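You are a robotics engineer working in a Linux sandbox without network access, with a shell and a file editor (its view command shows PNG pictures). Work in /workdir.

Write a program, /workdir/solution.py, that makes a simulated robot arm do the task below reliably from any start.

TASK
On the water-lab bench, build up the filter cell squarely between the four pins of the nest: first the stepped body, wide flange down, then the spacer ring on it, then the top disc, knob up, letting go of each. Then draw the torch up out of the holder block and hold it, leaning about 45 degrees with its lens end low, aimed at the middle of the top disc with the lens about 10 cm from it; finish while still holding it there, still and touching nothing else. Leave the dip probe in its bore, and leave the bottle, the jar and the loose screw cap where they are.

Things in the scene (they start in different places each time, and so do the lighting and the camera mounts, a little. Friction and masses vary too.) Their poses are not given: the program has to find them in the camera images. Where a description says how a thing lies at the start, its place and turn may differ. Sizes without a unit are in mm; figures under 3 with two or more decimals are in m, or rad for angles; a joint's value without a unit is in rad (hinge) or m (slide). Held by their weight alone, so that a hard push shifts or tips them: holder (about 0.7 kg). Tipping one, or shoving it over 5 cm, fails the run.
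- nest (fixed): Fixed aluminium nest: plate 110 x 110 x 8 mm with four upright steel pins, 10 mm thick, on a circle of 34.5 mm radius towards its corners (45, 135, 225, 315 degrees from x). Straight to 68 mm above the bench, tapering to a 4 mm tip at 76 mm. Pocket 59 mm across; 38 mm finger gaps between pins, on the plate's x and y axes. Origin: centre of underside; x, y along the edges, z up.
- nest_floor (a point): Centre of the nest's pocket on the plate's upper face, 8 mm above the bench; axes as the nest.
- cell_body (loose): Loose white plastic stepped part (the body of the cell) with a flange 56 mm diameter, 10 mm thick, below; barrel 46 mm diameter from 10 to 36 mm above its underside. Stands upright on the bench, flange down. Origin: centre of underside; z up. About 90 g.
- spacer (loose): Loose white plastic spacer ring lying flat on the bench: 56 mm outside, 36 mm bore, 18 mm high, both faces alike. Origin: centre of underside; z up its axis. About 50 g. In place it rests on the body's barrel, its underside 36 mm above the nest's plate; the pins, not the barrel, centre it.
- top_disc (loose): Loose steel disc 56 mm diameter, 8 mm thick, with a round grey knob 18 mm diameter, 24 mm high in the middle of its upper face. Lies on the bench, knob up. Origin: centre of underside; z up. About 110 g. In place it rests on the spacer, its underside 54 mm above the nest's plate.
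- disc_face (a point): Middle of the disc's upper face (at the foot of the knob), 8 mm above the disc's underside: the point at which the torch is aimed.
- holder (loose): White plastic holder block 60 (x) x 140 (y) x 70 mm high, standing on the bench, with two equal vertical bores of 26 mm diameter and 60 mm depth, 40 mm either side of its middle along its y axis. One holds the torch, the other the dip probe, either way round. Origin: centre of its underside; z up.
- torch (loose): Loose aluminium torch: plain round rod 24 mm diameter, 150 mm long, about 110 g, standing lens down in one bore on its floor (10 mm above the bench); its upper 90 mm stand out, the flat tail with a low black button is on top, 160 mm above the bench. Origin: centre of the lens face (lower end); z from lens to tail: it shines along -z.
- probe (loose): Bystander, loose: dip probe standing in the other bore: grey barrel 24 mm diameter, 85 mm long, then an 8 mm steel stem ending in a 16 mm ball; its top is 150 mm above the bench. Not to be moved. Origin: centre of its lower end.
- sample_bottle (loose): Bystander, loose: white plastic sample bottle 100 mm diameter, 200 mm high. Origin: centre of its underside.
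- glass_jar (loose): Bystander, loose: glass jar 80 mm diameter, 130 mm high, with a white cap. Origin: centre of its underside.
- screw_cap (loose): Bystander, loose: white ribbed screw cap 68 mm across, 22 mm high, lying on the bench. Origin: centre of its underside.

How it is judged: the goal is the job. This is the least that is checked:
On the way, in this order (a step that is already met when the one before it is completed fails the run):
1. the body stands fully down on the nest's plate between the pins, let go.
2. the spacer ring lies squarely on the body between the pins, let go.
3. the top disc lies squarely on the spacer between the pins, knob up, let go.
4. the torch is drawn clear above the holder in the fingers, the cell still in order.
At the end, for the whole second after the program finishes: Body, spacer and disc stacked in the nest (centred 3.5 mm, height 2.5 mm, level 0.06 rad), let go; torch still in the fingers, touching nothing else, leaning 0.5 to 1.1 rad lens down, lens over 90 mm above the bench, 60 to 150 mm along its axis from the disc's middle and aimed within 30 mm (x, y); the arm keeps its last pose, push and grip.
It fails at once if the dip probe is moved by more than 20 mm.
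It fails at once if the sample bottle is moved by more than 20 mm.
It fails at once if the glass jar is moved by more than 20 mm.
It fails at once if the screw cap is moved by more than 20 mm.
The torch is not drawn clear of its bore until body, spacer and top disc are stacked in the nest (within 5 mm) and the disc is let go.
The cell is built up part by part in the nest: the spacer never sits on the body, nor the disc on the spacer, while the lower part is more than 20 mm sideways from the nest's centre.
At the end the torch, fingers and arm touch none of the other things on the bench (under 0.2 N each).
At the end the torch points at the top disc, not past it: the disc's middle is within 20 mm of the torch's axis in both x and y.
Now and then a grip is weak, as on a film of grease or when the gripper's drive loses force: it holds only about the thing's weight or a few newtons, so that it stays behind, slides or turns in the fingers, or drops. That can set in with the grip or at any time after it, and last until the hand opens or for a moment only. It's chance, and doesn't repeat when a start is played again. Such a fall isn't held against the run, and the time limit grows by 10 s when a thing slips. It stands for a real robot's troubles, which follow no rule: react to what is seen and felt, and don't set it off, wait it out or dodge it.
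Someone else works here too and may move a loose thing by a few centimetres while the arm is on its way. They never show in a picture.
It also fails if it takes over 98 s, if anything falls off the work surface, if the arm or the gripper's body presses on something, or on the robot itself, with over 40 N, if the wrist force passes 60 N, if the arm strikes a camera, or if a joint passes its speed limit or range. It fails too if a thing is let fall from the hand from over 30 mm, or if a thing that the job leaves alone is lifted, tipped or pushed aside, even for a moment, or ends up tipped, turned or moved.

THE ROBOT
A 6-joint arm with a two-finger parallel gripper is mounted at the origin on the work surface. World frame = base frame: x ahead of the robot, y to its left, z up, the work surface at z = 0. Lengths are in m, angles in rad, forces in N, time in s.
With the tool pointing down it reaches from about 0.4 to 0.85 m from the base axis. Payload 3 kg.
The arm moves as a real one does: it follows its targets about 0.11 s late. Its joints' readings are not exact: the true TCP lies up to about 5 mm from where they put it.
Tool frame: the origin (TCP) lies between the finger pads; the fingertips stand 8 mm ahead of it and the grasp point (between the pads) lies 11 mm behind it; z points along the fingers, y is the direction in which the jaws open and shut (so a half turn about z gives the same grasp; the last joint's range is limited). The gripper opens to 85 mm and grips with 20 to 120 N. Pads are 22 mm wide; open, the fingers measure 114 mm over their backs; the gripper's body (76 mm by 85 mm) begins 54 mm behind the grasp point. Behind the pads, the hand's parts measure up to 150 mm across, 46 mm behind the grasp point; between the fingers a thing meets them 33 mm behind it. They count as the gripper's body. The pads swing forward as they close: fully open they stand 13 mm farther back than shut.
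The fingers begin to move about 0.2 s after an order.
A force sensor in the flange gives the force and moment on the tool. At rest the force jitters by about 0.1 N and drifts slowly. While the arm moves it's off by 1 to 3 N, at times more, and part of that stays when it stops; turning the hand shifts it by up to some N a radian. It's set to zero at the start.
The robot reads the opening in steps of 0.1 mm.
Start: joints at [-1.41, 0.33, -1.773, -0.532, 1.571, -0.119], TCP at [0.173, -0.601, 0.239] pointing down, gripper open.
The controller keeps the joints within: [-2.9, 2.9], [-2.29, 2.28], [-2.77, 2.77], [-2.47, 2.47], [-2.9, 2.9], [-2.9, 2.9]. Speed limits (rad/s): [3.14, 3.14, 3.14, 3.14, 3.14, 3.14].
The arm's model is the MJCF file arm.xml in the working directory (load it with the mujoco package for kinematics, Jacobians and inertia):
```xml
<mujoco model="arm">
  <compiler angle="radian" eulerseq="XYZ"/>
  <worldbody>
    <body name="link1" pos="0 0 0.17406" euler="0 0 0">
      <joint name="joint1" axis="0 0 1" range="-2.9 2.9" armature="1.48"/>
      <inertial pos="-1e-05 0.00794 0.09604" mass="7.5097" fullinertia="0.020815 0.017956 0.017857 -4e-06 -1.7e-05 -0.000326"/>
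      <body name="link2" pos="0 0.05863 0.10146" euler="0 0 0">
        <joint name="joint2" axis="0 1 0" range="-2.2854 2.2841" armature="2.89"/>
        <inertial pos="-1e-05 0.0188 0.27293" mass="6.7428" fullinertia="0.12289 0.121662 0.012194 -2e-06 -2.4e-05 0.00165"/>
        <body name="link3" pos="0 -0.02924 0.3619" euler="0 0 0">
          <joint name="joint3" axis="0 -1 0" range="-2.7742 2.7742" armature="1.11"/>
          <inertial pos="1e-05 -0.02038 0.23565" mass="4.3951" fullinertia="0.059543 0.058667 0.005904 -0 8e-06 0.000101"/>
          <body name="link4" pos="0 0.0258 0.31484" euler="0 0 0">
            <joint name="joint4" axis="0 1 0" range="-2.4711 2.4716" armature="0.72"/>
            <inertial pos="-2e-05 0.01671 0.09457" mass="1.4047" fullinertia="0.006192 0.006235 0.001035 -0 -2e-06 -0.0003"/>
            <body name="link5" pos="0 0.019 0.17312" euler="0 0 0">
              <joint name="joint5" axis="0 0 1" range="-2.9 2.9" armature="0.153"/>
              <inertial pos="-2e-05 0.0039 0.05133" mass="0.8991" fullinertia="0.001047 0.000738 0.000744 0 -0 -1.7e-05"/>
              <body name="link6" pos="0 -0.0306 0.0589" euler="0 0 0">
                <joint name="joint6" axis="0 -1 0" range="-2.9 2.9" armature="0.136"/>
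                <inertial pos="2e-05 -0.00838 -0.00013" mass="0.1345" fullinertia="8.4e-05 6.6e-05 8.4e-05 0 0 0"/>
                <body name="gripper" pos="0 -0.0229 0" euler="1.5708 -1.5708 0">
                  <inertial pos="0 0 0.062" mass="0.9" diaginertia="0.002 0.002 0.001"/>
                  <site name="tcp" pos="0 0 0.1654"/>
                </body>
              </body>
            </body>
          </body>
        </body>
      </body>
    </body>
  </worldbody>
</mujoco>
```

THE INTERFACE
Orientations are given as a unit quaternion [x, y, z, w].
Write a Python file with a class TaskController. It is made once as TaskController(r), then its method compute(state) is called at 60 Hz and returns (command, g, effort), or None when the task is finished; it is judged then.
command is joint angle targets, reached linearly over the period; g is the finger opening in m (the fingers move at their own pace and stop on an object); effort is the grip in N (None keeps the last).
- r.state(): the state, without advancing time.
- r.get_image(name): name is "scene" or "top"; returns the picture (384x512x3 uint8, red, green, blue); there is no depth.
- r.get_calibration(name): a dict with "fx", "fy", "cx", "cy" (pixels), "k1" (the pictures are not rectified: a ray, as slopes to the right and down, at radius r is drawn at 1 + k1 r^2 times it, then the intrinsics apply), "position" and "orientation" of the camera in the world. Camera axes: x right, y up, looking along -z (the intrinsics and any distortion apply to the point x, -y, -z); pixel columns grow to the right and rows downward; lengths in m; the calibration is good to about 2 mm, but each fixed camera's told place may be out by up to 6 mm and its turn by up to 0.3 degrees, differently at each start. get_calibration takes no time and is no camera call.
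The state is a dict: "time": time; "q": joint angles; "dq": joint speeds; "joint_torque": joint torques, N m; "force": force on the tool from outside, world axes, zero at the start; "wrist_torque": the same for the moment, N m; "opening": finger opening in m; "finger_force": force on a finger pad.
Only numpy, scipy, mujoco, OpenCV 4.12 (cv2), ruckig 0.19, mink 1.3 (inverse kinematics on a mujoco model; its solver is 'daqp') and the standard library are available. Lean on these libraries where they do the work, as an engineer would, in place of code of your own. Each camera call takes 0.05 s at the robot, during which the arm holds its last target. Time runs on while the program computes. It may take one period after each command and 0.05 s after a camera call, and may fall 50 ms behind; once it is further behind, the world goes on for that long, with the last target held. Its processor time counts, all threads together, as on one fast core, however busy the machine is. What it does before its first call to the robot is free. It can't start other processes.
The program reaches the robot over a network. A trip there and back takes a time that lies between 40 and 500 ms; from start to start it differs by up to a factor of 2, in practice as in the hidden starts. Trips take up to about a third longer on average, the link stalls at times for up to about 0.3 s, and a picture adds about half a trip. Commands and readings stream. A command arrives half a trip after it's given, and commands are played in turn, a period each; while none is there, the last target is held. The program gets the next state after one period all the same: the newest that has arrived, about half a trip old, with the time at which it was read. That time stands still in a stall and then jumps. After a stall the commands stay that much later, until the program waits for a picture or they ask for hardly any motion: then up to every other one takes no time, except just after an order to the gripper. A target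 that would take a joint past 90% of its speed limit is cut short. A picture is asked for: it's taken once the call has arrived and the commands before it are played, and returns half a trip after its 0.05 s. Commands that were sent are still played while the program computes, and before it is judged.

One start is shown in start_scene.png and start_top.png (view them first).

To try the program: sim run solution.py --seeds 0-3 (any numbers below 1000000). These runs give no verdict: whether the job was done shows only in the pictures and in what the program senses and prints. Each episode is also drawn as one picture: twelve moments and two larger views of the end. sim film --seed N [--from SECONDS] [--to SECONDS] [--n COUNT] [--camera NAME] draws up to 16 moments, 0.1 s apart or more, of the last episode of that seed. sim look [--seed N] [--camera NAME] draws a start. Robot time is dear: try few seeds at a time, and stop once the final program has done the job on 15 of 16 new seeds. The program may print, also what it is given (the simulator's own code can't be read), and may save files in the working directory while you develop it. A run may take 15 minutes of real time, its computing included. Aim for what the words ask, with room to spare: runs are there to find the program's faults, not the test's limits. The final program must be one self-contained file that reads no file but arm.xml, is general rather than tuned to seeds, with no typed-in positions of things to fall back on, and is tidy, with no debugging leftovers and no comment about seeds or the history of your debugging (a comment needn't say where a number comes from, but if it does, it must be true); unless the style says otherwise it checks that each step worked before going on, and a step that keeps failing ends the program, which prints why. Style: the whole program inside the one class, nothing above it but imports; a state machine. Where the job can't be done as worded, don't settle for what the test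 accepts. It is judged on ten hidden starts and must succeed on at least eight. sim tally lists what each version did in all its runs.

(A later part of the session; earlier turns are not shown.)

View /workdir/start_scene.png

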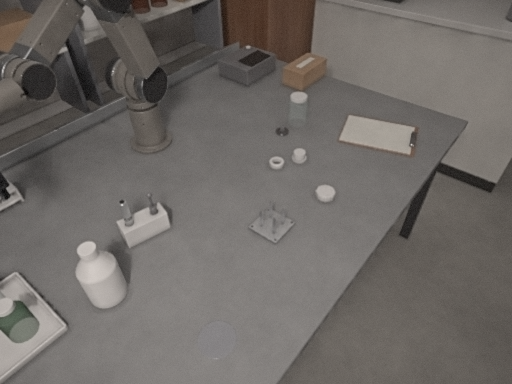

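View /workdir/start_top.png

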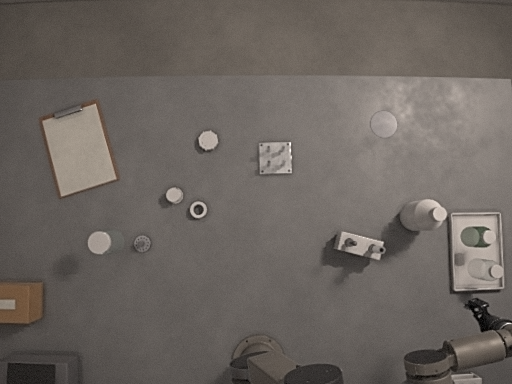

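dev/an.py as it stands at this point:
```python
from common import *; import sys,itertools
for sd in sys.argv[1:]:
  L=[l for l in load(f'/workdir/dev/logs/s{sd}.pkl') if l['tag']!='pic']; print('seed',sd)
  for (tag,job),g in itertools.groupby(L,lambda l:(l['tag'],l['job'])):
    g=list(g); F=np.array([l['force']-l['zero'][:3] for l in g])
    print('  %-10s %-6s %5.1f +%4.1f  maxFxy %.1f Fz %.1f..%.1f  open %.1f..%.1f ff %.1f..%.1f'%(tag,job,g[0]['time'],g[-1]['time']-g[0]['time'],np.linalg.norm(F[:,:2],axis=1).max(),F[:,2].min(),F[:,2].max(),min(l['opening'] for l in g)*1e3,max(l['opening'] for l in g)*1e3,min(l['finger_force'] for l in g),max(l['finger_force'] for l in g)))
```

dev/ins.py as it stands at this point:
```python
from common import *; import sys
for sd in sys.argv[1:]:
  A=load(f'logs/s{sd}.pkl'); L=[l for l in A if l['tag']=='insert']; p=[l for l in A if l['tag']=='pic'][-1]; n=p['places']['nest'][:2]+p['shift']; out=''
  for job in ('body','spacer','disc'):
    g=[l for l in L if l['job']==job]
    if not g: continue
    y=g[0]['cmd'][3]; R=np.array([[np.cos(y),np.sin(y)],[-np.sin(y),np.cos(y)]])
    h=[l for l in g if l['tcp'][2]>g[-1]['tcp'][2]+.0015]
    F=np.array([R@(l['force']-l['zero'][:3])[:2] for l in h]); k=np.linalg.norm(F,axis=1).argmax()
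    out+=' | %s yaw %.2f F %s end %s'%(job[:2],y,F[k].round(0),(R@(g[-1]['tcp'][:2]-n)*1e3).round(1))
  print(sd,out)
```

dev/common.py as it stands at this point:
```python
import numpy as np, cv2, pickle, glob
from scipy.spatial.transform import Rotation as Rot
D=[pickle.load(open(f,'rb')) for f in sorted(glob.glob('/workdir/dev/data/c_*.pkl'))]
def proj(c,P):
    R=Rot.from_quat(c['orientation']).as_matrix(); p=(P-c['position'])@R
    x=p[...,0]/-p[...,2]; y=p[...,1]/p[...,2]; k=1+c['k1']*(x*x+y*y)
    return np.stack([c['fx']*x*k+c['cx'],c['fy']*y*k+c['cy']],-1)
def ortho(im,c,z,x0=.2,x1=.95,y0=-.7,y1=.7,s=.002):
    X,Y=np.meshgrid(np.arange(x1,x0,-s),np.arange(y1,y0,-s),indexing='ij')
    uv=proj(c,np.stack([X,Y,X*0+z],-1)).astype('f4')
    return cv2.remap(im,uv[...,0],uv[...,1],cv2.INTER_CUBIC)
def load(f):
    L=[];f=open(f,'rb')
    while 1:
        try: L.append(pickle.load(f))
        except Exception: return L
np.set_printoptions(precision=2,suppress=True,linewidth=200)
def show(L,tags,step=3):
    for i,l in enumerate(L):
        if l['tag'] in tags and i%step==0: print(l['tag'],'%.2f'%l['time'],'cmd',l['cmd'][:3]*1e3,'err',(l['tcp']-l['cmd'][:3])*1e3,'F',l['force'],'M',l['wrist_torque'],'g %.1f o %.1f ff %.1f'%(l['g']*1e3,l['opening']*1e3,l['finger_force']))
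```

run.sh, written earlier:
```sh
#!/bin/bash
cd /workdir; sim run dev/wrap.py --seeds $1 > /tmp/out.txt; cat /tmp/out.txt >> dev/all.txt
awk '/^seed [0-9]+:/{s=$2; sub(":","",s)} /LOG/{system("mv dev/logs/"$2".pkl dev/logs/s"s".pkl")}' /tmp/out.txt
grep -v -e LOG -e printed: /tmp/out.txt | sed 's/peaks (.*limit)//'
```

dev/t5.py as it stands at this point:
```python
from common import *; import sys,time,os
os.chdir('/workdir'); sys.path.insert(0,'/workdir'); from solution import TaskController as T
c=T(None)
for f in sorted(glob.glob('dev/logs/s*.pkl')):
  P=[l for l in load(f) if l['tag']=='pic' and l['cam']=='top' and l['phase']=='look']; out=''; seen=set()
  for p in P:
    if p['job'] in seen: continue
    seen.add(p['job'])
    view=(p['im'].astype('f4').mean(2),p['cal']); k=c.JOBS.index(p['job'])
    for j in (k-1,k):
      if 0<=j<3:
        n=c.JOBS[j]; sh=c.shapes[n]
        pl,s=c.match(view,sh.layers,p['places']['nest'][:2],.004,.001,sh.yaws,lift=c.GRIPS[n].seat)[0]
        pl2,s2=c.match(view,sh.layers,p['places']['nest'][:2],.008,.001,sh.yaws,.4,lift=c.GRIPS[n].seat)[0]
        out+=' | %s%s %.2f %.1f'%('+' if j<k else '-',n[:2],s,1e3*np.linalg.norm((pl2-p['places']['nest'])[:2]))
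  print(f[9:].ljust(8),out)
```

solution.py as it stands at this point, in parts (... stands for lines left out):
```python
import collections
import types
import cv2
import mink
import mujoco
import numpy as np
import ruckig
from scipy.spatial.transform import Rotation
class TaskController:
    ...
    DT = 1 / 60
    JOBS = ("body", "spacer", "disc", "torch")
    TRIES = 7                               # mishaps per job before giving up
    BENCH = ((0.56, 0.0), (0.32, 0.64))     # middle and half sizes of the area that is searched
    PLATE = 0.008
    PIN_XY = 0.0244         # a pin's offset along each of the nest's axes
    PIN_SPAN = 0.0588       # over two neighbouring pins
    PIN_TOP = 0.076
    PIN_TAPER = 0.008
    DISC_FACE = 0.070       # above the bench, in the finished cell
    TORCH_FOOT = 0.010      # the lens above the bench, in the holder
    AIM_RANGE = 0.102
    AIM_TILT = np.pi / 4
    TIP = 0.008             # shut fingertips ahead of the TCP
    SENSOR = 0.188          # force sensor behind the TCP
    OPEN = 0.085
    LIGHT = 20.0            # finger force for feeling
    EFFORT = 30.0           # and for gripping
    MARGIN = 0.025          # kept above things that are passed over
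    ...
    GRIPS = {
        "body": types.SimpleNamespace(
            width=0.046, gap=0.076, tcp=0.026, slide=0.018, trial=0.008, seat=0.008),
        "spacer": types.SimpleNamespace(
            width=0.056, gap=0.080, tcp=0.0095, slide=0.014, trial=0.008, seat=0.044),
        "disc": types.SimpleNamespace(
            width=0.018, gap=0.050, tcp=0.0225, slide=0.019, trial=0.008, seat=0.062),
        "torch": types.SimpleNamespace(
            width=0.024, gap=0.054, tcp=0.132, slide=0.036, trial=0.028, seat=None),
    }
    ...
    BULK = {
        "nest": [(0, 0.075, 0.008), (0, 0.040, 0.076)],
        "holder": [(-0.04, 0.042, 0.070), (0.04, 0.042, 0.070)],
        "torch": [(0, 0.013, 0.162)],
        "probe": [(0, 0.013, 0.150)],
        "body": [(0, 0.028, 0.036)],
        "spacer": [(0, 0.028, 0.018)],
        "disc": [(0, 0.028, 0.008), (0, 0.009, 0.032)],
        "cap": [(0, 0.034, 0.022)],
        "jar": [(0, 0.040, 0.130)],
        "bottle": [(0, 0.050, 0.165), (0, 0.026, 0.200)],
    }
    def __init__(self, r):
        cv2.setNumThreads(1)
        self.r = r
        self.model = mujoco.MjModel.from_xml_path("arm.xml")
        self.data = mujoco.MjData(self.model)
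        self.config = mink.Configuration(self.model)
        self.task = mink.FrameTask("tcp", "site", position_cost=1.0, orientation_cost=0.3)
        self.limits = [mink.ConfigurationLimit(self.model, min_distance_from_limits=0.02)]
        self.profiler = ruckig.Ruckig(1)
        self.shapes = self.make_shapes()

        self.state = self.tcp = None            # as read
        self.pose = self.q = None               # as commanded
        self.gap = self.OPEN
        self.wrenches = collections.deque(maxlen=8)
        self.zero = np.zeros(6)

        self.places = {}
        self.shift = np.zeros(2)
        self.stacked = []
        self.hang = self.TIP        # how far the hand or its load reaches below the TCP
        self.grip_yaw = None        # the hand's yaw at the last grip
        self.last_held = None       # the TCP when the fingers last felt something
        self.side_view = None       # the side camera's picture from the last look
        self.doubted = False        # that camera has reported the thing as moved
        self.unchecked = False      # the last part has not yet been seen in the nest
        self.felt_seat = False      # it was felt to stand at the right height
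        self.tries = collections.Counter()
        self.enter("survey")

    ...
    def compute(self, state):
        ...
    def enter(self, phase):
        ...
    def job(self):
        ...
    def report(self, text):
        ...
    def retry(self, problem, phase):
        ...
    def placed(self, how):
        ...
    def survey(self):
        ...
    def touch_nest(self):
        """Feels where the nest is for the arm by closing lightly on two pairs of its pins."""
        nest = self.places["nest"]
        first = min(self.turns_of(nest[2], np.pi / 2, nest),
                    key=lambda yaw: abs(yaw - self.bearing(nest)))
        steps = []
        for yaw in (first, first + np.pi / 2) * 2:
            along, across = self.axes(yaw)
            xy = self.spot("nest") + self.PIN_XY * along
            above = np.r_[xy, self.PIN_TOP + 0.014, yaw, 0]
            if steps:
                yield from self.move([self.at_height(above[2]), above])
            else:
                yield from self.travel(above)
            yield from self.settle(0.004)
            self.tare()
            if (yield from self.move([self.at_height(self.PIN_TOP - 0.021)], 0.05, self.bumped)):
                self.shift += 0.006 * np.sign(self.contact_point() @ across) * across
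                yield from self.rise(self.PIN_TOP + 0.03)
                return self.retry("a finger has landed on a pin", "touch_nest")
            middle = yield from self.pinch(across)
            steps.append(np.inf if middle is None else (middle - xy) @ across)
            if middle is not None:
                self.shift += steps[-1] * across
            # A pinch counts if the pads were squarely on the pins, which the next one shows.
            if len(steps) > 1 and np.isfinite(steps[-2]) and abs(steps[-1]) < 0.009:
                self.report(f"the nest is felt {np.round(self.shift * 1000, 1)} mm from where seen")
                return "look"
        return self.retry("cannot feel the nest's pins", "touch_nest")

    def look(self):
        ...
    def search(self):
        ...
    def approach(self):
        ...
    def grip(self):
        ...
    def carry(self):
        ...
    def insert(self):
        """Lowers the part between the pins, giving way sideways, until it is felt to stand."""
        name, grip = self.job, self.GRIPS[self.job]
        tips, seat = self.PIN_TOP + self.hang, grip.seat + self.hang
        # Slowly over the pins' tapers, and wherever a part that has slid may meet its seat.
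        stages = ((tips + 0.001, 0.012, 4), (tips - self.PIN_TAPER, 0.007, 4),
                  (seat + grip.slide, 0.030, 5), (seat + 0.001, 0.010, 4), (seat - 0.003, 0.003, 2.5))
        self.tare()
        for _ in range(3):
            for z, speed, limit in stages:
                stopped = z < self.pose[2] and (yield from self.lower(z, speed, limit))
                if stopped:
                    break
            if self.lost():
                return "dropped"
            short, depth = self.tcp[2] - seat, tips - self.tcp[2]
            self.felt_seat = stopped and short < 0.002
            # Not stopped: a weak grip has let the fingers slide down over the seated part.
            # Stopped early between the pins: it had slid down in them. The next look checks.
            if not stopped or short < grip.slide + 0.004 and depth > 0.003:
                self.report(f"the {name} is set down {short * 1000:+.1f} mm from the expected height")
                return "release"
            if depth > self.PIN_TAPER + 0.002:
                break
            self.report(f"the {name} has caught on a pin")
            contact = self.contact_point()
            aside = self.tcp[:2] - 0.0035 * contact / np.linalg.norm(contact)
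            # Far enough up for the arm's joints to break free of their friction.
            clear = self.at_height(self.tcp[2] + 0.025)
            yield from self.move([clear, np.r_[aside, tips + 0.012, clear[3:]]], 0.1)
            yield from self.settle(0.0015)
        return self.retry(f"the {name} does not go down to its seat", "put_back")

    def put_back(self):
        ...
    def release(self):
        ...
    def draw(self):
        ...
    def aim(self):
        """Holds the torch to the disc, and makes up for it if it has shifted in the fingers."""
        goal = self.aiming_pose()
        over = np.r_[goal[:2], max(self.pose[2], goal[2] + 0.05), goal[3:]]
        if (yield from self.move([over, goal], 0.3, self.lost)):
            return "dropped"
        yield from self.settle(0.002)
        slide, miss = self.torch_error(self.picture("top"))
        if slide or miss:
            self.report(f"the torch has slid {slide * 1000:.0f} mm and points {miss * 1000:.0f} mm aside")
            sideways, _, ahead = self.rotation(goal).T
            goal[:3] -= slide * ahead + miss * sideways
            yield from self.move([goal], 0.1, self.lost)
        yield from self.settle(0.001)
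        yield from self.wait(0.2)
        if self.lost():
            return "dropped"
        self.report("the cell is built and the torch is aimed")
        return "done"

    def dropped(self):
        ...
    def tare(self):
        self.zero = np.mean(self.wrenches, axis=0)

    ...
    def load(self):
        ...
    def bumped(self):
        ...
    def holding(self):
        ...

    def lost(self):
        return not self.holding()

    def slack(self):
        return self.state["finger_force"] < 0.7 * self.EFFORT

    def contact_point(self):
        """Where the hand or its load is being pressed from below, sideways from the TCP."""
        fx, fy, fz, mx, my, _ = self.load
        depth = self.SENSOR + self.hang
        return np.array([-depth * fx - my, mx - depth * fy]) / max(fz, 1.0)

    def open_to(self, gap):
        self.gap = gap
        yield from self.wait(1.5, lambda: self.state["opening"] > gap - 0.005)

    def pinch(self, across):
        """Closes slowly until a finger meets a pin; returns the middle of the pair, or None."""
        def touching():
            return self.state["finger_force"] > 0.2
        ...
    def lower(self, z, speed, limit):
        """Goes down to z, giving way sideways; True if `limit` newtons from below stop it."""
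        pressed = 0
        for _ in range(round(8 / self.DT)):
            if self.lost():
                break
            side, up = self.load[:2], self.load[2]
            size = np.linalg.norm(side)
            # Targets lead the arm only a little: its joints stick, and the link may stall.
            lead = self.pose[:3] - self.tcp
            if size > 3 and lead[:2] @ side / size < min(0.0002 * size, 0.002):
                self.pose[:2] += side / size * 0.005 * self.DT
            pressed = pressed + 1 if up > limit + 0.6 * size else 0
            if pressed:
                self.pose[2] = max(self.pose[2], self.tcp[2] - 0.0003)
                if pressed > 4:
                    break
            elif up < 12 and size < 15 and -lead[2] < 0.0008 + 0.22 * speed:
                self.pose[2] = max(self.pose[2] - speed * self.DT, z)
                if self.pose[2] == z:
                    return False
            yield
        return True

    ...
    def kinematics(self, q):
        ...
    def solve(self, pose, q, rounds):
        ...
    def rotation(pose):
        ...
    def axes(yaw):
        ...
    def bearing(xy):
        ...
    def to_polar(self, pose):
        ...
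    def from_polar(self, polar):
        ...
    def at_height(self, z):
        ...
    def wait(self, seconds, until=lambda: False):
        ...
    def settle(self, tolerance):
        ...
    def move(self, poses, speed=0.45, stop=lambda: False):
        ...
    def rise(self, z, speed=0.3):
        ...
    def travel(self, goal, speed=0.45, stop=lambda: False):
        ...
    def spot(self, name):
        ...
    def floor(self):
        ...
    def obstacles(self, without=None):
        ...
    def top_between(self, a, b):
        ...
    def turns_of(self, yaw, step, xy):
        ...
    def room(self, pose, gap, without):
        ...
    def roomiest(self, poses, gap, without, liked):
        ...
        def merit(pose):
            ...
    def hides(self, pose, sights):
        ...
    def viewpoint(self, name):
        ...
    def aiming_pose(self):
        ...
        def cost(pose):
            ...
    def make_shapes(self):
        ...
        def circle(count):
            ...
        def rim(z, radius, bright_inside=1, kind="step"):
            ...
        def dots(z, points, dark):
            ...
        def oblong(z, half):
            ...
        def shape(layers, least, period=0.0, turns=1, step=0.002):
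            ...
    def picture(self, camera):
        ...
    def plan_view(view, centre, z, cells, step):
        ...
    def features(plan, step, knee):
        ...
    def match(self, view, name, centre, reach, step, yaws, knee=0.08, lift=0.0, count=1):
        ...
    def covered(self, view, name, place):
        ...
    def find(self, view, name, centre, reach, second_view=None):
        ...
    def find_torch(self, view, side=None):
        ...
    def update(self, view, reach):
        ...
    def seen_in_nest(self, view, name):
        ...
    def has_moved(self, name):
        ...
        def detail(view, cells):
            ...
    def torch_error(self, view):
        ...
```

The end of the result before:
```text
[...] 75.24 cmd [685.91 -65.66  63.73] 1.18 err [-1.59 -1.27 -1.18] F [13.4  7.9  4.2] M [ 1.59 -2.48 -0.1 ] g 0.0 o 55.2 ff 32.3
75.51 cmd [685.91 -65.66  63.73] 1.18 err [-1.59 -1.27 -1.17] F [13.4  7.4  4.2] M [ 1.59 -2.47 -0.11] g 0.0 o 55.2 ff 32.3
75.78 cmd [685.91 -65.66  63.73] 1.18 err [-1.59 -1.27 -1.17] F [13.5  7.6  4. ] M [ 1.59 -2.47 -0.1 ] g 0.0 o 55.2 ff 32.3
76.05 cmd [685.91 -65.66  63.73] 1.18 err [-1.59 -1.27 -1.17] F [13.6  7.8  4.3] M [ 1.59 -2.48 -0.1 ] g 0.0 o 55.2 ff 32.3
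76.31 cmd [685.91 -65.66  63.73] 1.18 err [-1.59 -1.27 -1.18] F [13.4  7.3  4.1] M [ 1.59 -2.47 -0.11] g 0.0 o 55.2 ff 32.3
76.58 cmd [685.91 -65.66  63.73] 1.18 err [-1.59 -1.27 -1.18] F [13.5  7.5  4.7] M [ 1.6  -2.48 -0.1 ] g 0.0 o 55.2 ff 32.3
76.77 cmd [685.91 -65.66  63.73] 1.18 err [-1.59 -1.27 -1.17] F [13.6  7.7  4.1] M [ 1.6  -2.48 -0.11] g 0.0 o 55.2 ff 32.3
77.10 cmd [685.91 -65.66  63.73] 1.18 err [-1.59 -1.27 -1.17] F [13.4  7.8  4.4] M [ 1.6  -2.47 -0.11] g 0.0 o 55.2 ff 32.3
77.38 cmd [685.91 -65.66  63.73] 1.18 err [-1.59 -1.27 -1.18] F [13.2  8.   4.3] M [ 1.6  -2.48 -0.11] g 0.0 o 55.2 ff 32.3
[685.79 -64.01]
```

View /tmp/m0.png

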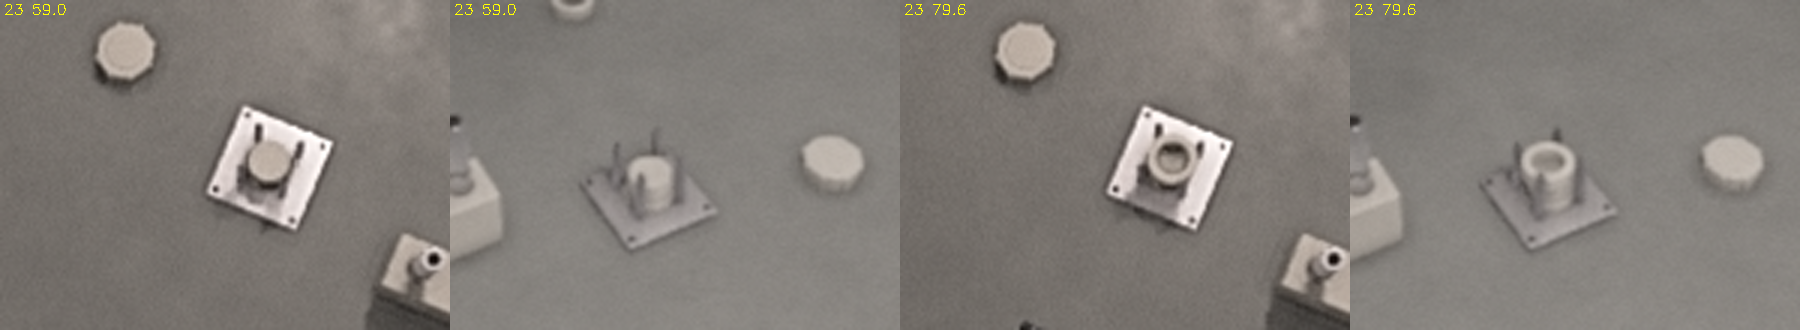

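```bash
cd /workdir; python - <<'E'
s=open('solution.py').read()
def sub(a,b,new):
    global s
    i=s.index(a); j=s.index(b,i); s=s[:i]+new+s[j:]
def rep(a,b):
    global s
    assert a in s,a
    s=s.replace(a,b)
rep("deque(maxlen=8)","deque(maxlen=36)")
rep("self.zero = np.mean(self.wrenches, axis=0)","self.zero = np.array(self.wrenches)[-8:].mean(axis=0)")
sub("    def contact_point(self):","    def open_to",'''    def contact_point(self):
        """Where the hand or its load has just been stopped from below, sideways from the TCP."""
        free = np.array(self.wrenches)[:12].mean(axis=0)
        yield from self.wait(0.2)
        fx, fy, fz, mx, my, _ = np.array(self.wrenches)[-8:].mean(axis=0) - free
        depth = self.SENSOR + self.hang
        return np.array([-depth * fx - my, mx - depth * fy]) / max(fz, 1.0)

''')
rep("contact = self.contact_point()","contact = yield from self.contact_point()")
rep("                self.shift += 0.006 * np.sign(self.contact_point() @ across) * across\n","                contact = yield from self.contact_point()\n                self.shift += 0.006 * np.sign(contact @ across) * across\n")
rep('''        pressed = 0
        for _ in range(round(8 / self.DT)):''','''        pressed = 0
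        for _ in range(round((3 + 2 * (self.pose[2] - z) / speed) / self.DT)):''')
rep("min(0.0002 * size, 0.002):","min(0.0002 * size, 0.005):")
rep("up > limit + 0.6 * size else 0","up > limit + min(0.6 * size, 10) else 0")
rep("elif up < 12 and size < 15 and -lead[2]","elif size < 25 and -lead[2]")
open('solution.py','w').write(s)
E
dev/run.sh 23-24 dev/off.py; cd dev; python an.py 23 24| grep -e insert -e release -e aim; python ins.py 23 24
```

```text
seed 23: ran (76.1 s, 0.37 s of it while the program computed)
  : {'wrist_N': 41.93, 'joint_speed': 0.51}; upsets: ['cell_body was moved 27 mm at 8.8 s']
     15.0 s  the nest is felt [0.8 7.5] mm from where seen
     25.9 s  the body has caught on a pin
     33.1 s  the body is set down +0.0 mm from the expected height
     34.3 s  the body is let go in the nest
     48.6 s  the spacer is set down +0.1 mm from the expected height
     49.6 s  the spacer is let go in the nest
     63.0 s  the disc is set down +0.1 mm from the expected height
     63.9 s  the disc is let go in the nest
     73.6 s  the torch has slid 13 mm and points -4 mm aside
     74.5 s  the cell is built and the torch is aimed
    (0.0, 0.0) 0.09881787194001257
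seed 24: ran (73.08 s, 0.38 s of it while the program computed)
  : {'wrist_N': 16.83, 'joint_speed': 0.51}; upsets: ['cell_body was moved 35 mm at 3.3 s']
     14.2 s  the nest is felt [ 5.2 -3.2] mm from where seen
     23.0 s  the body has caught on a pin
     30.5 s  the body is set down +0.0 mm from the expected height
     31.7 s  the body is let go in the nest
     37.6 s  the spacer is not firmly held; trying again
     46.7 s  the spacer is set down -0.0 mm from the expected height
     47.8 s  the spacer is let go in the nest
     60.1 s  the disc is set down +0.1 mm from the expected height
     61.0 s  the disc is let go in the nest
     70.7 s  the torch has slid 13 mm and points -7 mm aside
     71.6 s  the cell is built and the torch is aimed
    (np.float64(0.013999999999999999), np.float64(-0.004000000000000025)) 0.09881698182804877
seed 23 drawn, picture: /workdir/pics/film_88_23.png
seed 24 drawn, picture: /workdir/pics/film_88_24.png
2 run
  insert     body    24.1 + 9.1  maxFxy 8.3 Fz -1.3..10.8  open 44.9..44.9 ff 30.8..31.9
  release    body    33.1 + 1.2  maxFxy 3.0 Fz -0.9..11.6  open 44.9..60.1 ff 0.0..31.9
  insert     spacer  43.9 + 4.6  maxFxy 21.1 Fz -0.8..20.6  open 55.2..55.2 ff 31.7..33.5
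  release    spacer  48.6 + 1.1  maxFxy 9.6 Fz -2.0..28.9  open 55.2..70.0 ff 0.0..34.2
  insert     disc    59.4 + 3.6  maxFxy 9.6 Fz -0.6..7.6  open 16.6..16.6 ff 29.8..30.6
  release    disc    63.0 + 0.8  maxFxy 3.9 Fz -0.4..10.6  open 16.6..31.9 ff 0.0..30.9
  aim        torch   70.7 + 3.8  maxFxy 6.9 Fz -2.1..4.5  open 22.9..22.9 ff 30.2..30.4
  insert     body    21.6 + 9.0  maxFxy 9.1 Fz -1.0..9.6  open 44.7..44.9 ff 30.8..31.6
  release    body    30.5 + 1.2  maxFxy 2.5 Fz -0.8..10.8  open 44.9..60.1 ff 0.0..31.9
  insert     spacer  42.0 + 4.7  maxFxy 1.9 Fz -0.8..7.4  open 53.8..53.8 ff 31.7..32.5
  release    spacer  46.7 + 1.1  maxFxy 3.2 Fz -1.5..13.7  open 53.8..70.0 ff 0.0..33.2
  insert     disc    56.8 + 3.3  maxFxy 11.5 Fz -0.4..11.8  open 16.6..16.6 ff 30.1..31.3
  release    disc    60.1 + 0.8  maxFxy 11.3 Fz 0.1..17.6  open 16.6..31.9 ff 0.0..31.8
  aim        torch   67.9 + 3.7  maxFxy 3.0 Fz -4.6..0.1  open 22.9..22.9 ff 30.3..30.4
23  | bo yaw 1.18 F [-6. -5.] end [0.6 1.2] | sp yaw 1.18 F [ 18. -12.] end [-2.6  0.6] | di yaw 1.18 F [-2.  9.] end [-0.4 -2.3]
24  | bo yaw 1.58 F [-6. -7.] end [0.8 0.3] | sp yaw 1.58 F [0. 1.] end [-4.4 -0.2] | di yaw 1.58 F [-9.  8.] end [ 0.1 -2.2]
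```

```bash
cd /workdir; sed -n 1,345p solution.py; awk 'length>105{print FILENAME": "FNR": "length}' solution.py; grep -n "dbg\|alike =" solution.py
```

```text
import collections
import types

import cv2
import mink
import mujoco
import numpy as np
import ruckig
from scipy.spatial.transform import Rotation


class TaskController:
    """Stacks the filter cell in the nest, then aims the torch at its top disc.

    A state machine: each state is a generator that yields once per control period and
    returns the name of the next state.

        survey -> touch_nest -> look
        each part:  look -> approach -> grip -> carry -> insert -> release -> look
        the torch:  look -> approach -> grip -> draw -> aim -> done
        mishaps:    dropped -> look;  insert -> put_back -> look;  look -> search -> look

    A hand pose is [x, y, z, yaw, tilt] of the TCP; tilt 0 points straight down, and the hand
    tilts in the plane of its jaws. Places (x, y, yaw) are kept as the top camera sees them;
    `shift`, felt at the nest's pins, takes them to the arm's own frame.
    """

    DT = 1 / 60
    JOBS = ("body", "spacer", "disc", "torch")
    TRIES = 7                               # mishaps per job before giving up
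    BENCH = ((0.56, 0.0), (0.32, 0.64))     # middle and half sizes of the area that is searched

    PLATE = 0.008
    PIN_XY = 0.0244         # a pin's offset along each of the nest's axes
    PIN_SPAN = 0.0588       # over two neighbouring pins
    PIN_TOP = 0.076
    PIN_TAPER = 0.008
    DISC_FACE = 0.070       # above the bench, in the finished cell
    TORCH_FOOT = 0.010      # the lens above the bench, in the holder
    AIM_RANGE = 0.102
    AIM_TILT = np.pi / 4

    TIP = 0.008             # shut fingertips ahead of the TCP
    SENSOR = 0.188          # force sensor behind the TCP
    OPEN = 0.085
    LIGHT = 20.0            # finger force for feeling
    EFFORT = 30.0           # and for gripping
    MARGIN = 0.025          # kept above things that are passed over

    # width: where it is gripped; gap: opening on the way in; tcp: TCP height for the grip;
    # slide: how far it can slide in the fingers; trial: first lift, from which it can be set
    # straight back; seat: height of its underside in the finished cell.
    GRIPS = {
        "body": types.SimpleNamespace(
            width=0.046, gap=0.076, tcp=0.026, slide=0.018, trial=0.008, seat=0.008),
        "spacer": types.SimpleNamespace(
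            width=0.056, gap=0.080, tcp=0.0095, slide=0.014, trial=0.008, seat=0.044),
        "disc": types.SimpleNamespace(
            width=0.018, gap=0.050, tcp=0.0225, slide=0.019, trial=0.008, seat=0.062),
        "torch": types.SimpleNamespace(
            width=0.024, gap=0.054, tcp=0.132, slide=0.036, trial=0.028, seat=None),
    }

    # Upright cylinders around each thing: (offset along its y axis, radius, top).
    BULK = {
        "nest": [(0, 0.075, 0.008), (0, 0.040, 0.076)],
        "holder": [(-0.04, 0.042, 0.070), (0.04, 0.042, 0.070)],
        "torch": [(0, 0.013, 0.162)],
        "probe": [(0, 0.013, 0.150)],
        "body": [(0, 0.028, 0.036)],
        "spacer": [(0, 0.028, 0.018)],
        "disc": [(0, 0.028, 0.008), (0, 0.009, 0.032)],
        "cap": [(0, 0.034, 0.022)],
        "jar": [(0, 0.040, 0.130)],
        "bottle": [(0, 0.050, 0.165), (0, 0.026, 0.200)],
    }

    def __init__(self, r):
        cv2.setNumThreads(1)
        self.r = r
        self.model = mujoco.MjModel.from_xml_path("arm.xml")
        self.data = mujoco.MjData(self.model)
        self.config = mink.Configuration(self.model)
        self.task = mink.FrameTask("tcp", "site", position_cost=1.0, orientation_cost=0.3)
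        self.limits = [mink.ConfigurationLimit(self.model, min_distance_from_limits=0.02)]
        self.profiler = ruckig.Ruckig(1)
        self.shapes = self.make_shapes()

        self.state = self.tcp = None            # as read
        self.pose = self.q = None               # as commanded
        self.gap = self.OPEN
        self.wrenches = collections.deque(maxlen=36)
        self.zero = np.zeros(6)

        self.places = {}
        self.shift = np.zeros(2)
        self.stacked = []
        self.hang = self.TIP        # how far the hand or its load reaches below the TCP
        self.grip_yaw = None        # the hand's yaw at the last grip
        self.last_held = None       # the TCP when the fingers last felt something
        self.side_view = None       # the side camera's picture from the last look
        self.doubted = False        # that camera has reported the thing as moved
        self.unchecked = False      # the last part has not yet been seen in the nest
        self.felt_seat = False      # it was felt to stand at the right height
        self.tries = collections.Counter()
        self.enter("survey")

    # ------------------------------------------------------------------ state machine

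    def compute(self, state):
        self.state = state
        self.wrenches.append(np.r_[state["force"], state["wrist_torque"]])
        site = self.kinematics(state["q"]).site("tcp")
        self.tcp = site.xpos.copy()
        if state["finger_force"] > 0.2:
            self.last_held = self.tcp
        if self.q is None:
            self.q = np.array(state["q"])
            self.pose = np.r_[self.tcp, np.arctan2(site.xmat[3], site.xmat[0]), 0.0]
        while self.activity:
            try:
                next(self.activity)
            except StopIteration as end:
                self.enter(end.value)
            else:
                self.q = self.solve(self.pose, self.q, 2)
                return self.q, self.gap, self.LIGHT if self.phase == "touch_nest" else self.EFFORT
        return None

    def enter(self, phase):
        self.phase = phase
        self.activity = None if phase in ("done", "failed") else getattr(self, phase)()

    @property
    def job(self):
        return self.JOBS[len(self.stacked)]

    def report(self, text):
        print(f"{self.state['time']:5.1f} s  {text}")

    def retry(self, problem, phase):
        """Names the state in which to try again, unless this job keeps going wrong."""
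        self.tries[self.job] += 1
        if self.tries[self.job] >= self.TRIES:
            self.report(f"giving up: {problem}")
            return "failed"
        self.report(f"{problem}; trying again")
        return phase

    def placed(self, how):
        self.report(f"the {self.job} {how}")
        del self.places[self.job]
        self.stacked.append(self.job)
        return "look"

    # ------------------------------------------------------------------ states

    def survey(self):
        """Finds everything on the bench while the arm is still out of the picture."""
        yield
        view, side = self.picture("top"), self.picture("scene")
        self.places = {}
        for name in ("nest", "holder", "spacer", "cap", "jar", "bottle", "body", "disc"):
            place = self.find(view, name, *self.BENCH, side if name == "bottle" else None)
            if place is None:
                return self.retry(f"cannot see the {name}", "survey")
            self.places[name] = place
        if not self.find_torch(view):
            return self.retry("cannot see the torch", "survey")
        return "touch_nest"

    def touch_nest(self):
        """Feels where the nest is for the arm by closing lightly on two pairs of its pins."""
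        nest = self.places["nest"]
        first = min(self.turns_of(nest[2], np.pi / 2, nest),
                    key=lambda yaw: abs(yaw - self.bearing(nest)))
        steps = []
        for yaw in (first, first + np.pi / 2) * 2:
            along, across = self.axes(yaw)
            xy = self.spot("nest") + self.PIN_XY * along
            above = np.r_[xy, self.PIN_TOP + 0.014, yaw, 0]
            if steps:
                yield from self.move([self.at_height(above[2]), above])
            else:
                yield from self.travel(above)
            yield from self.settle(0.004)
            self.tare()
            if (yield from self.move([self.at_height(self.PIN_TOP - 0.021)], 0.05, self.bumped)):
                contact = yield from self.contact_point()
                self.shift += 0.006 * np.sign(contact @ across) * across
                yield from self.rise(self.PIN_TOP + 0.03)
                return self.retry("a finger has landed on a pin", "touch_nest")
            middle = yield from self.pinch(across)
            steps.append(np.inf if middle is None else (middle - xy) @ across)
            if middle is not None:
                self.shift += steps[-1] * across
            # A pinch counts if the pads were squarely on the pins, which the next one shows.
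            if len(steps) > 1 and np.isfinite(steps[-2]) and abs(steps[-1]) < 0.009:
                self.report(f"the nest is felt {np.round(self.shift * 1000, 1)} mm from where seen")
                return "look"
        return self.retry("cannot feel the nest's pins", "touch_nest")

    def look(self):
        """From beside it, checks the part put down last and finds the next thing afresh."""
        name = self.job
        self.gap, self.hang = self.GRIPS[name].gap, self.TIP
        yield from self.travel(self.viewpoint(name))
        yield from self.settle(0.03)
        view, self.side_view = self.picture("top"), self.picture("scene")
        if self.unchecked and not self.seen_in_nest(view, self.stacked[-1]):
            self.places[self.stacked.pop()] = self.places["nest"].copy()
            return self.retry(f"cannot see the {self.job} in the nest", "search")
        self.unchecked = self.felt_seat = False
        before = self.spot(name)
        by_nest = name != "torch" and np.linalg.norm(before - self.spot("nest")) < 0.08
        if by_nest and self.seen_in_nest(view, name):
            return self.placed("has fallen into its place")
        if not self.update(view, 0.08):
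            return self.retry(f"the {name} is not where it was", "search")
        if self.doubted and np.linalg.norm(self.spot(name) - before) < 0.004:
            self.side_view = None   # it was a false alarm: do not ask that camera again
        self.doubted = False
        return "approach"

    def search(self):
        """Swings the arm aside, one way and then the other, to look over the whole bench."""
        name, self.unchecked = self.job, False
        for angle in (1.2, -1.2):
            yield from self.travel([*0.45 * self.axes(angle)[0], 0.25, angle + 1.0, 0])
            yield from self.settle(0.03)
            view = self.picture("top")
            if name != "torch" and self.seen_in_nest(view, name):
                return self.placed("is in the nest after all")
            if self.update(view, None):
                return "look"
            if self.felt_seat:
                return self.placed("was felt to seat and is nowhere else")
        self.report(f"giving up: the {name} is nowhere to be seen the right way up")
        return "failed"

    def approach(self):
        """Brings the open fingers around the thing, after a last check from the side."""
        name, grip = self.job, self.GRIPS[self.job]
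        xy, top = self.spot(name), self.BULK[name][-1][2]
        poses = [[*xy, self.floor() + grip.tcp, yaw, 0] for yaw in self.turns_of(0, np.pi / 18, xy)]
        # Places are least sure across the line from the nest, so let the jaws centre that way.
        down = self.roomiest(poses, grip.gap, name, self.bearing(xy - self.spot("nest")))
        yield from self.travel(np.r_[xy, top + 0.075, down[3:]])
        yield from self.settle(0.01)
        if self.side_view and self.has_moved(name):
            self.doubted = True
            return self.retry(f"the {name} seems to have been moved", "look")
        self.tare()
        if (yield from self.move([down], 0.14, self.bumped)):
            yield from self.rise(top + 0.075)
            return self.retry(f"a finger has landed on something by the {name}", "look")
        return "grip"

    def grip(self):
        """Closes and lifts a little; what is not firmly held is set back and gripped anew."""
        name, grip, start = self.job, self.GRIPS[self.job], self.pose.copy()
        yield from self.settle(0.001)
        self.gap = 0.0
        yield from self.wait(1.2, lambda: not self.slack())
        yield from self.wait(0.1)
        self.hang = self.tcp[2] - (self.TORCH_FOOT if name == "torch" else self.floor())
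        self.grip_yaw = start[3]
        if self.holding():
            if not (yield from self.move([self.at_height(start[2] + grip.trial)], 0.04, self.slack)):
                yield from self.wait(0.25, self.slack)
                if self.holding() and not self.slack():
                    return "draw" if name == "torch" else "carry"
            yield from self.settle(0.002)
            self.tare()
            yield from self.lower(start[2], 0.010, 3)
        if self.holding():
            yield from self.open_to(grip.width + 0.016)
            yield from self.move([start], 0.05)
            return self.retry(f"the {name} is not firmly held", "grip")
        yield from self.open_to(grip.gap)
        yield from self.rise(self.BULK[name][-1][2] + 0.03, 0.1)
        return self.retry(f"the {name} is not in the fingers", "look")

    def carry(self):
        xy, grip = self.spot("nest"), self.GRIPS[self.job]
        poses = [[*xy, grip.seat + self.hang, yaw, 0]
                 for yaw in self.turns_of(self.places["nest"][2], np.pi / 2, xy)]
        above = self.roomiest(poses, grip.width + 0.014, "nest", np.pi / 2)
        above[2] = self.PIN_TOP + self.hang + 0.012
        if (yield from self.travel(above, 0.35, self.lost)):
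            return "dropped"
        yield from self.settle(0.0015)
        return "insert"

    def insert(self):
        """Lowers the part between the pins, giving way sideways, until it is felt to stand."""
        name, grip = self.job, self.GRIPS[self.job]
        tips, seat = self.PIN_TOP + self.hang, grip.seat + self.hang
        # Slowly over the pins' tapers, and wherever a part that has slid may meet its seat.
        stages = ((tips + 0.001, 0.012, 4), (tips - self.PIN_TAPER, 0.007, 4),
                  (seat + grip.slide, 0.030, 5), (seat + 0.001, 0.010, 4), (seat - 0.003, 0.003, 2.5))
        self.tare()
        for _ in range(3):
            for z, speed, limit in stages:
                stopped = z < self.pose[2] and (yield from self.lower(z, speed, limit))
                if stopped:
                    break
            if self.lost():
                return "dropped"
            short, depth = self.tcp[2] - seat, tips - self.tcp[2]
            self.felt_seat = stopped and short < 0.002
            # Not stopped: a weak grip has let the fingers slide down over the seated part.
            # Stopped early between the pins: it had slid down in them. The next look checks.
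            if not stopped or short < grip.slide + 0.004 and depth > 0.003:
                self.report(f"the {name} is set down {short * 1000:+.1f} mm from the expected height")
                return "release"
            if depth > self.PIN_TAPER + 0.002:
                break
            self.report(f"the {name} has caught on a pin")
            contact = yield from self.contact_point()
            aside = self.tcp[:2] - 0.0035 * contact / np.linalg.norm(contact)
            # Far enough up for the arm's joints to break free of their friction.
            clear = self.at_height(self.tcp[2] + 0.025)
            yield from self.move([clear, np.r_[aside, tips + 0.012, clear[3:]]], 0.1)
            yield from self.settle(0.0015)
        return self.retry(f"the {name} does not go down to its seat", "put_back")

    def put_back(self):
        """Stands a part that sits badly in the fingers on the bench again, to grip it anew."""
        name, grip = self.job, self.GRIPS[self.job]
        yield from self.rise(self.PIN_TOP + self.hang + self.MARGIN, 0.05)
        bench = self.floor() + self.hang
        above = np.r_[self.spot(name), bench + grip.slide + 0.012, self.grip_yaw, 0]
        if (yield from self.travel(above, 0.35, self.lost)):
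            return "dropped"
        yield from self.settle(0.002)
        self.tare()
        yield from self.lower(bench - 0.003, 0.010, 4)
        yield from self.open_to(grip.gap)
        return "look"

    def release(self):
        yield from self.open_to(self.GRIPS[self.job].width + 0.014)
        yield from self.rise(self.PIN_TOP + 0.042, 0.15)
        self.unchecked = True
solution.py: 365: 106
836:        alike = cv2.matchTemplate(detail(self.picture("scene"), half + 25), before, cv2.TM_CCOEFF_NORMED)
```

```bash
cd /workdir; python - <<'E'
s=open('solution.py').read()
def rep(a,b):
    global s
    assert a in s,a
    s=s.replace(a,b)
rep('''            self.report(f"the torch has slid {slide * 1000:.0f} mm and points {miss * 1000:.0f} mm aside")''','''            self.report(f"the torch has slid {slide * 1000:.0f} mm and aims {miss * 1000:.0f} mm off")''')
rep('''        alike = cv2.matchTemplate(detail(self.picture("scene"), half + 25), before, cv2.TM_CCOEFF_NORMED)
''','''        now = detail(self.picture("scene"), half + 25)
        alike = cv2.matchTemplate(now, before, cv2.TM_CCOEFF_NORMED)
''')
open('solution.py','w').write(s)
E
cd dev; python - <<'E'
from common import *
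E=[]
for f in glob.glob('logs/s*.pkl'):
    L=[l for l in load(f) if l['tag'] in('grip','grasp')]
    E+=[np.linalg.norm((b['tcp']-b['cmd'][:3])[:2])*1e3 for a,b in zip(L,L[1:]) if a['finger_force']<5<=b['finger_force'] and b['time']-a['time']<.1]
print(len(E),np.sort(E)[-8:])
E
cd ..; sim run solution.py --seeds 200-207 | tee dev/f1.txt | grep -v -e printed: -e "is let go" -e "set down [+-]0\.[0-5]" | sed 's/peaks (.*limit)//'
```

```text
97 [0.59 0.67 0.67 0.9  1.03 1.12 1.15 1.17]
seed 200: ran (69.65 s, 0.35 s of it while the program computed)
  : {'wrist_N': 16.17, 'joint_speed': 0.52}
     13.1 s  the nest is felt [ 4.9 10. ] mm from where seen
     61.7 s  the torch is not firmly held; trying again
     68.3 s  the cell is built and the torch is aimed
seed 201: ran (81.12 s, 0.57 s of it while the program computed)
  : {'wrist_N': 23.6, 'joint_speed': 0.51}
     19.4 s  the nest is felt [2.1 0.3] mm from where seen
     27.0 s  the body is not firmly held; trying again
     58.6 s  the disc is not firmly held; trying again
     79.7 s  the cell is built and the torch is aimed
seed 202: ran (66.2 s, 0.45 s of it while the program computed)
  : {'wrist_N': 36.56, 'joint_speed': 0.51}
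     15.9 s  the nest is felt [-1.7  4.3] mm from where seen
     64.8 s  the cell is built and the torch is aimed
seed 203: ran (72.88 s, 0.42 s of it while the program computed)
  : {'wrist_N': 20.27, 'joint_speed': 0.51}; upsets: ['cell_body was moved 23 mm at 17.8 s']
     15.2 s  the nest is felt [ 4.  -4.3] mm from where seen
     18.3 s  the body seems to have been moved; trying again
     59.8 s  the disc is set down +2.1 mm from the expected height
     71.5 s  the cell is built and the torch is aimed
seed 204: ran (66.63 s, 0.55 s of it while the program computed)
  : {'wrist_N': 32.47, 'joint_speed': 0.51}
     15.0 s  the nest is felt [-2.6  6.2] mm from where seen
     59.0 s  the torch is not firmly held; trying again
     65.3 s  the cell is built and the torch is aimed
seed 205: ran (73.93 s, 0.28 s of it while the program computed)
  : {'wrist_N': 42.57, 'joint_speed': 0.51}; upsets: ['cell_body was moved 21 mm at 19.2 s']
     18.0 s  the nest is felt [-0.1  1.5] mm from where seen
     72.5 s  the cell is built and the torch is aimed
seed 206: ran (65.89 s, 0.67 s of it while the program computed)
  : {'wrist_N': 20.76, 'joint_speed': 0.52}; upsets: ['cell_body was moved 22 mm at 3.7 s']
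     15.9 s  the nest is felt [5.  3.3] mm from where seen
     64.5 s  the cell is built and the torch is aimed
seed 207: ran (67.09 s, 0.45 s of it while the program computed)
  : {'wrist_N': 22.16, 'joint_speed': 0.51}; upsets: ['cell_body was moved 16 mm at 3.2 s']
     14.9 s  the nest is felt [6.2 2.1] mm from where seen
     65.7 s  the cell is built and the torch is aimed
seed 200 drawn, picture: /workdir/pics/film_96_200.png
seed 201 drawn, picture: /workdir/pics/film_96_201.png
seed 202 drawn, picture: /workdir/pics/film_96_202.png
seed 203 drawn, picture: /workdir/pics/film_96_203.png
seed 204 drawn, picture: /workdir/pics/film_96_204.png
seed 205 drawn, picture: /workdir/pics/film_96_205.png
seed 206 drawn, picture: /workdir/pics/film_96_206.png
seed 207 drawn, picture: /workdir/pics/film_96_207.png
8 run
```

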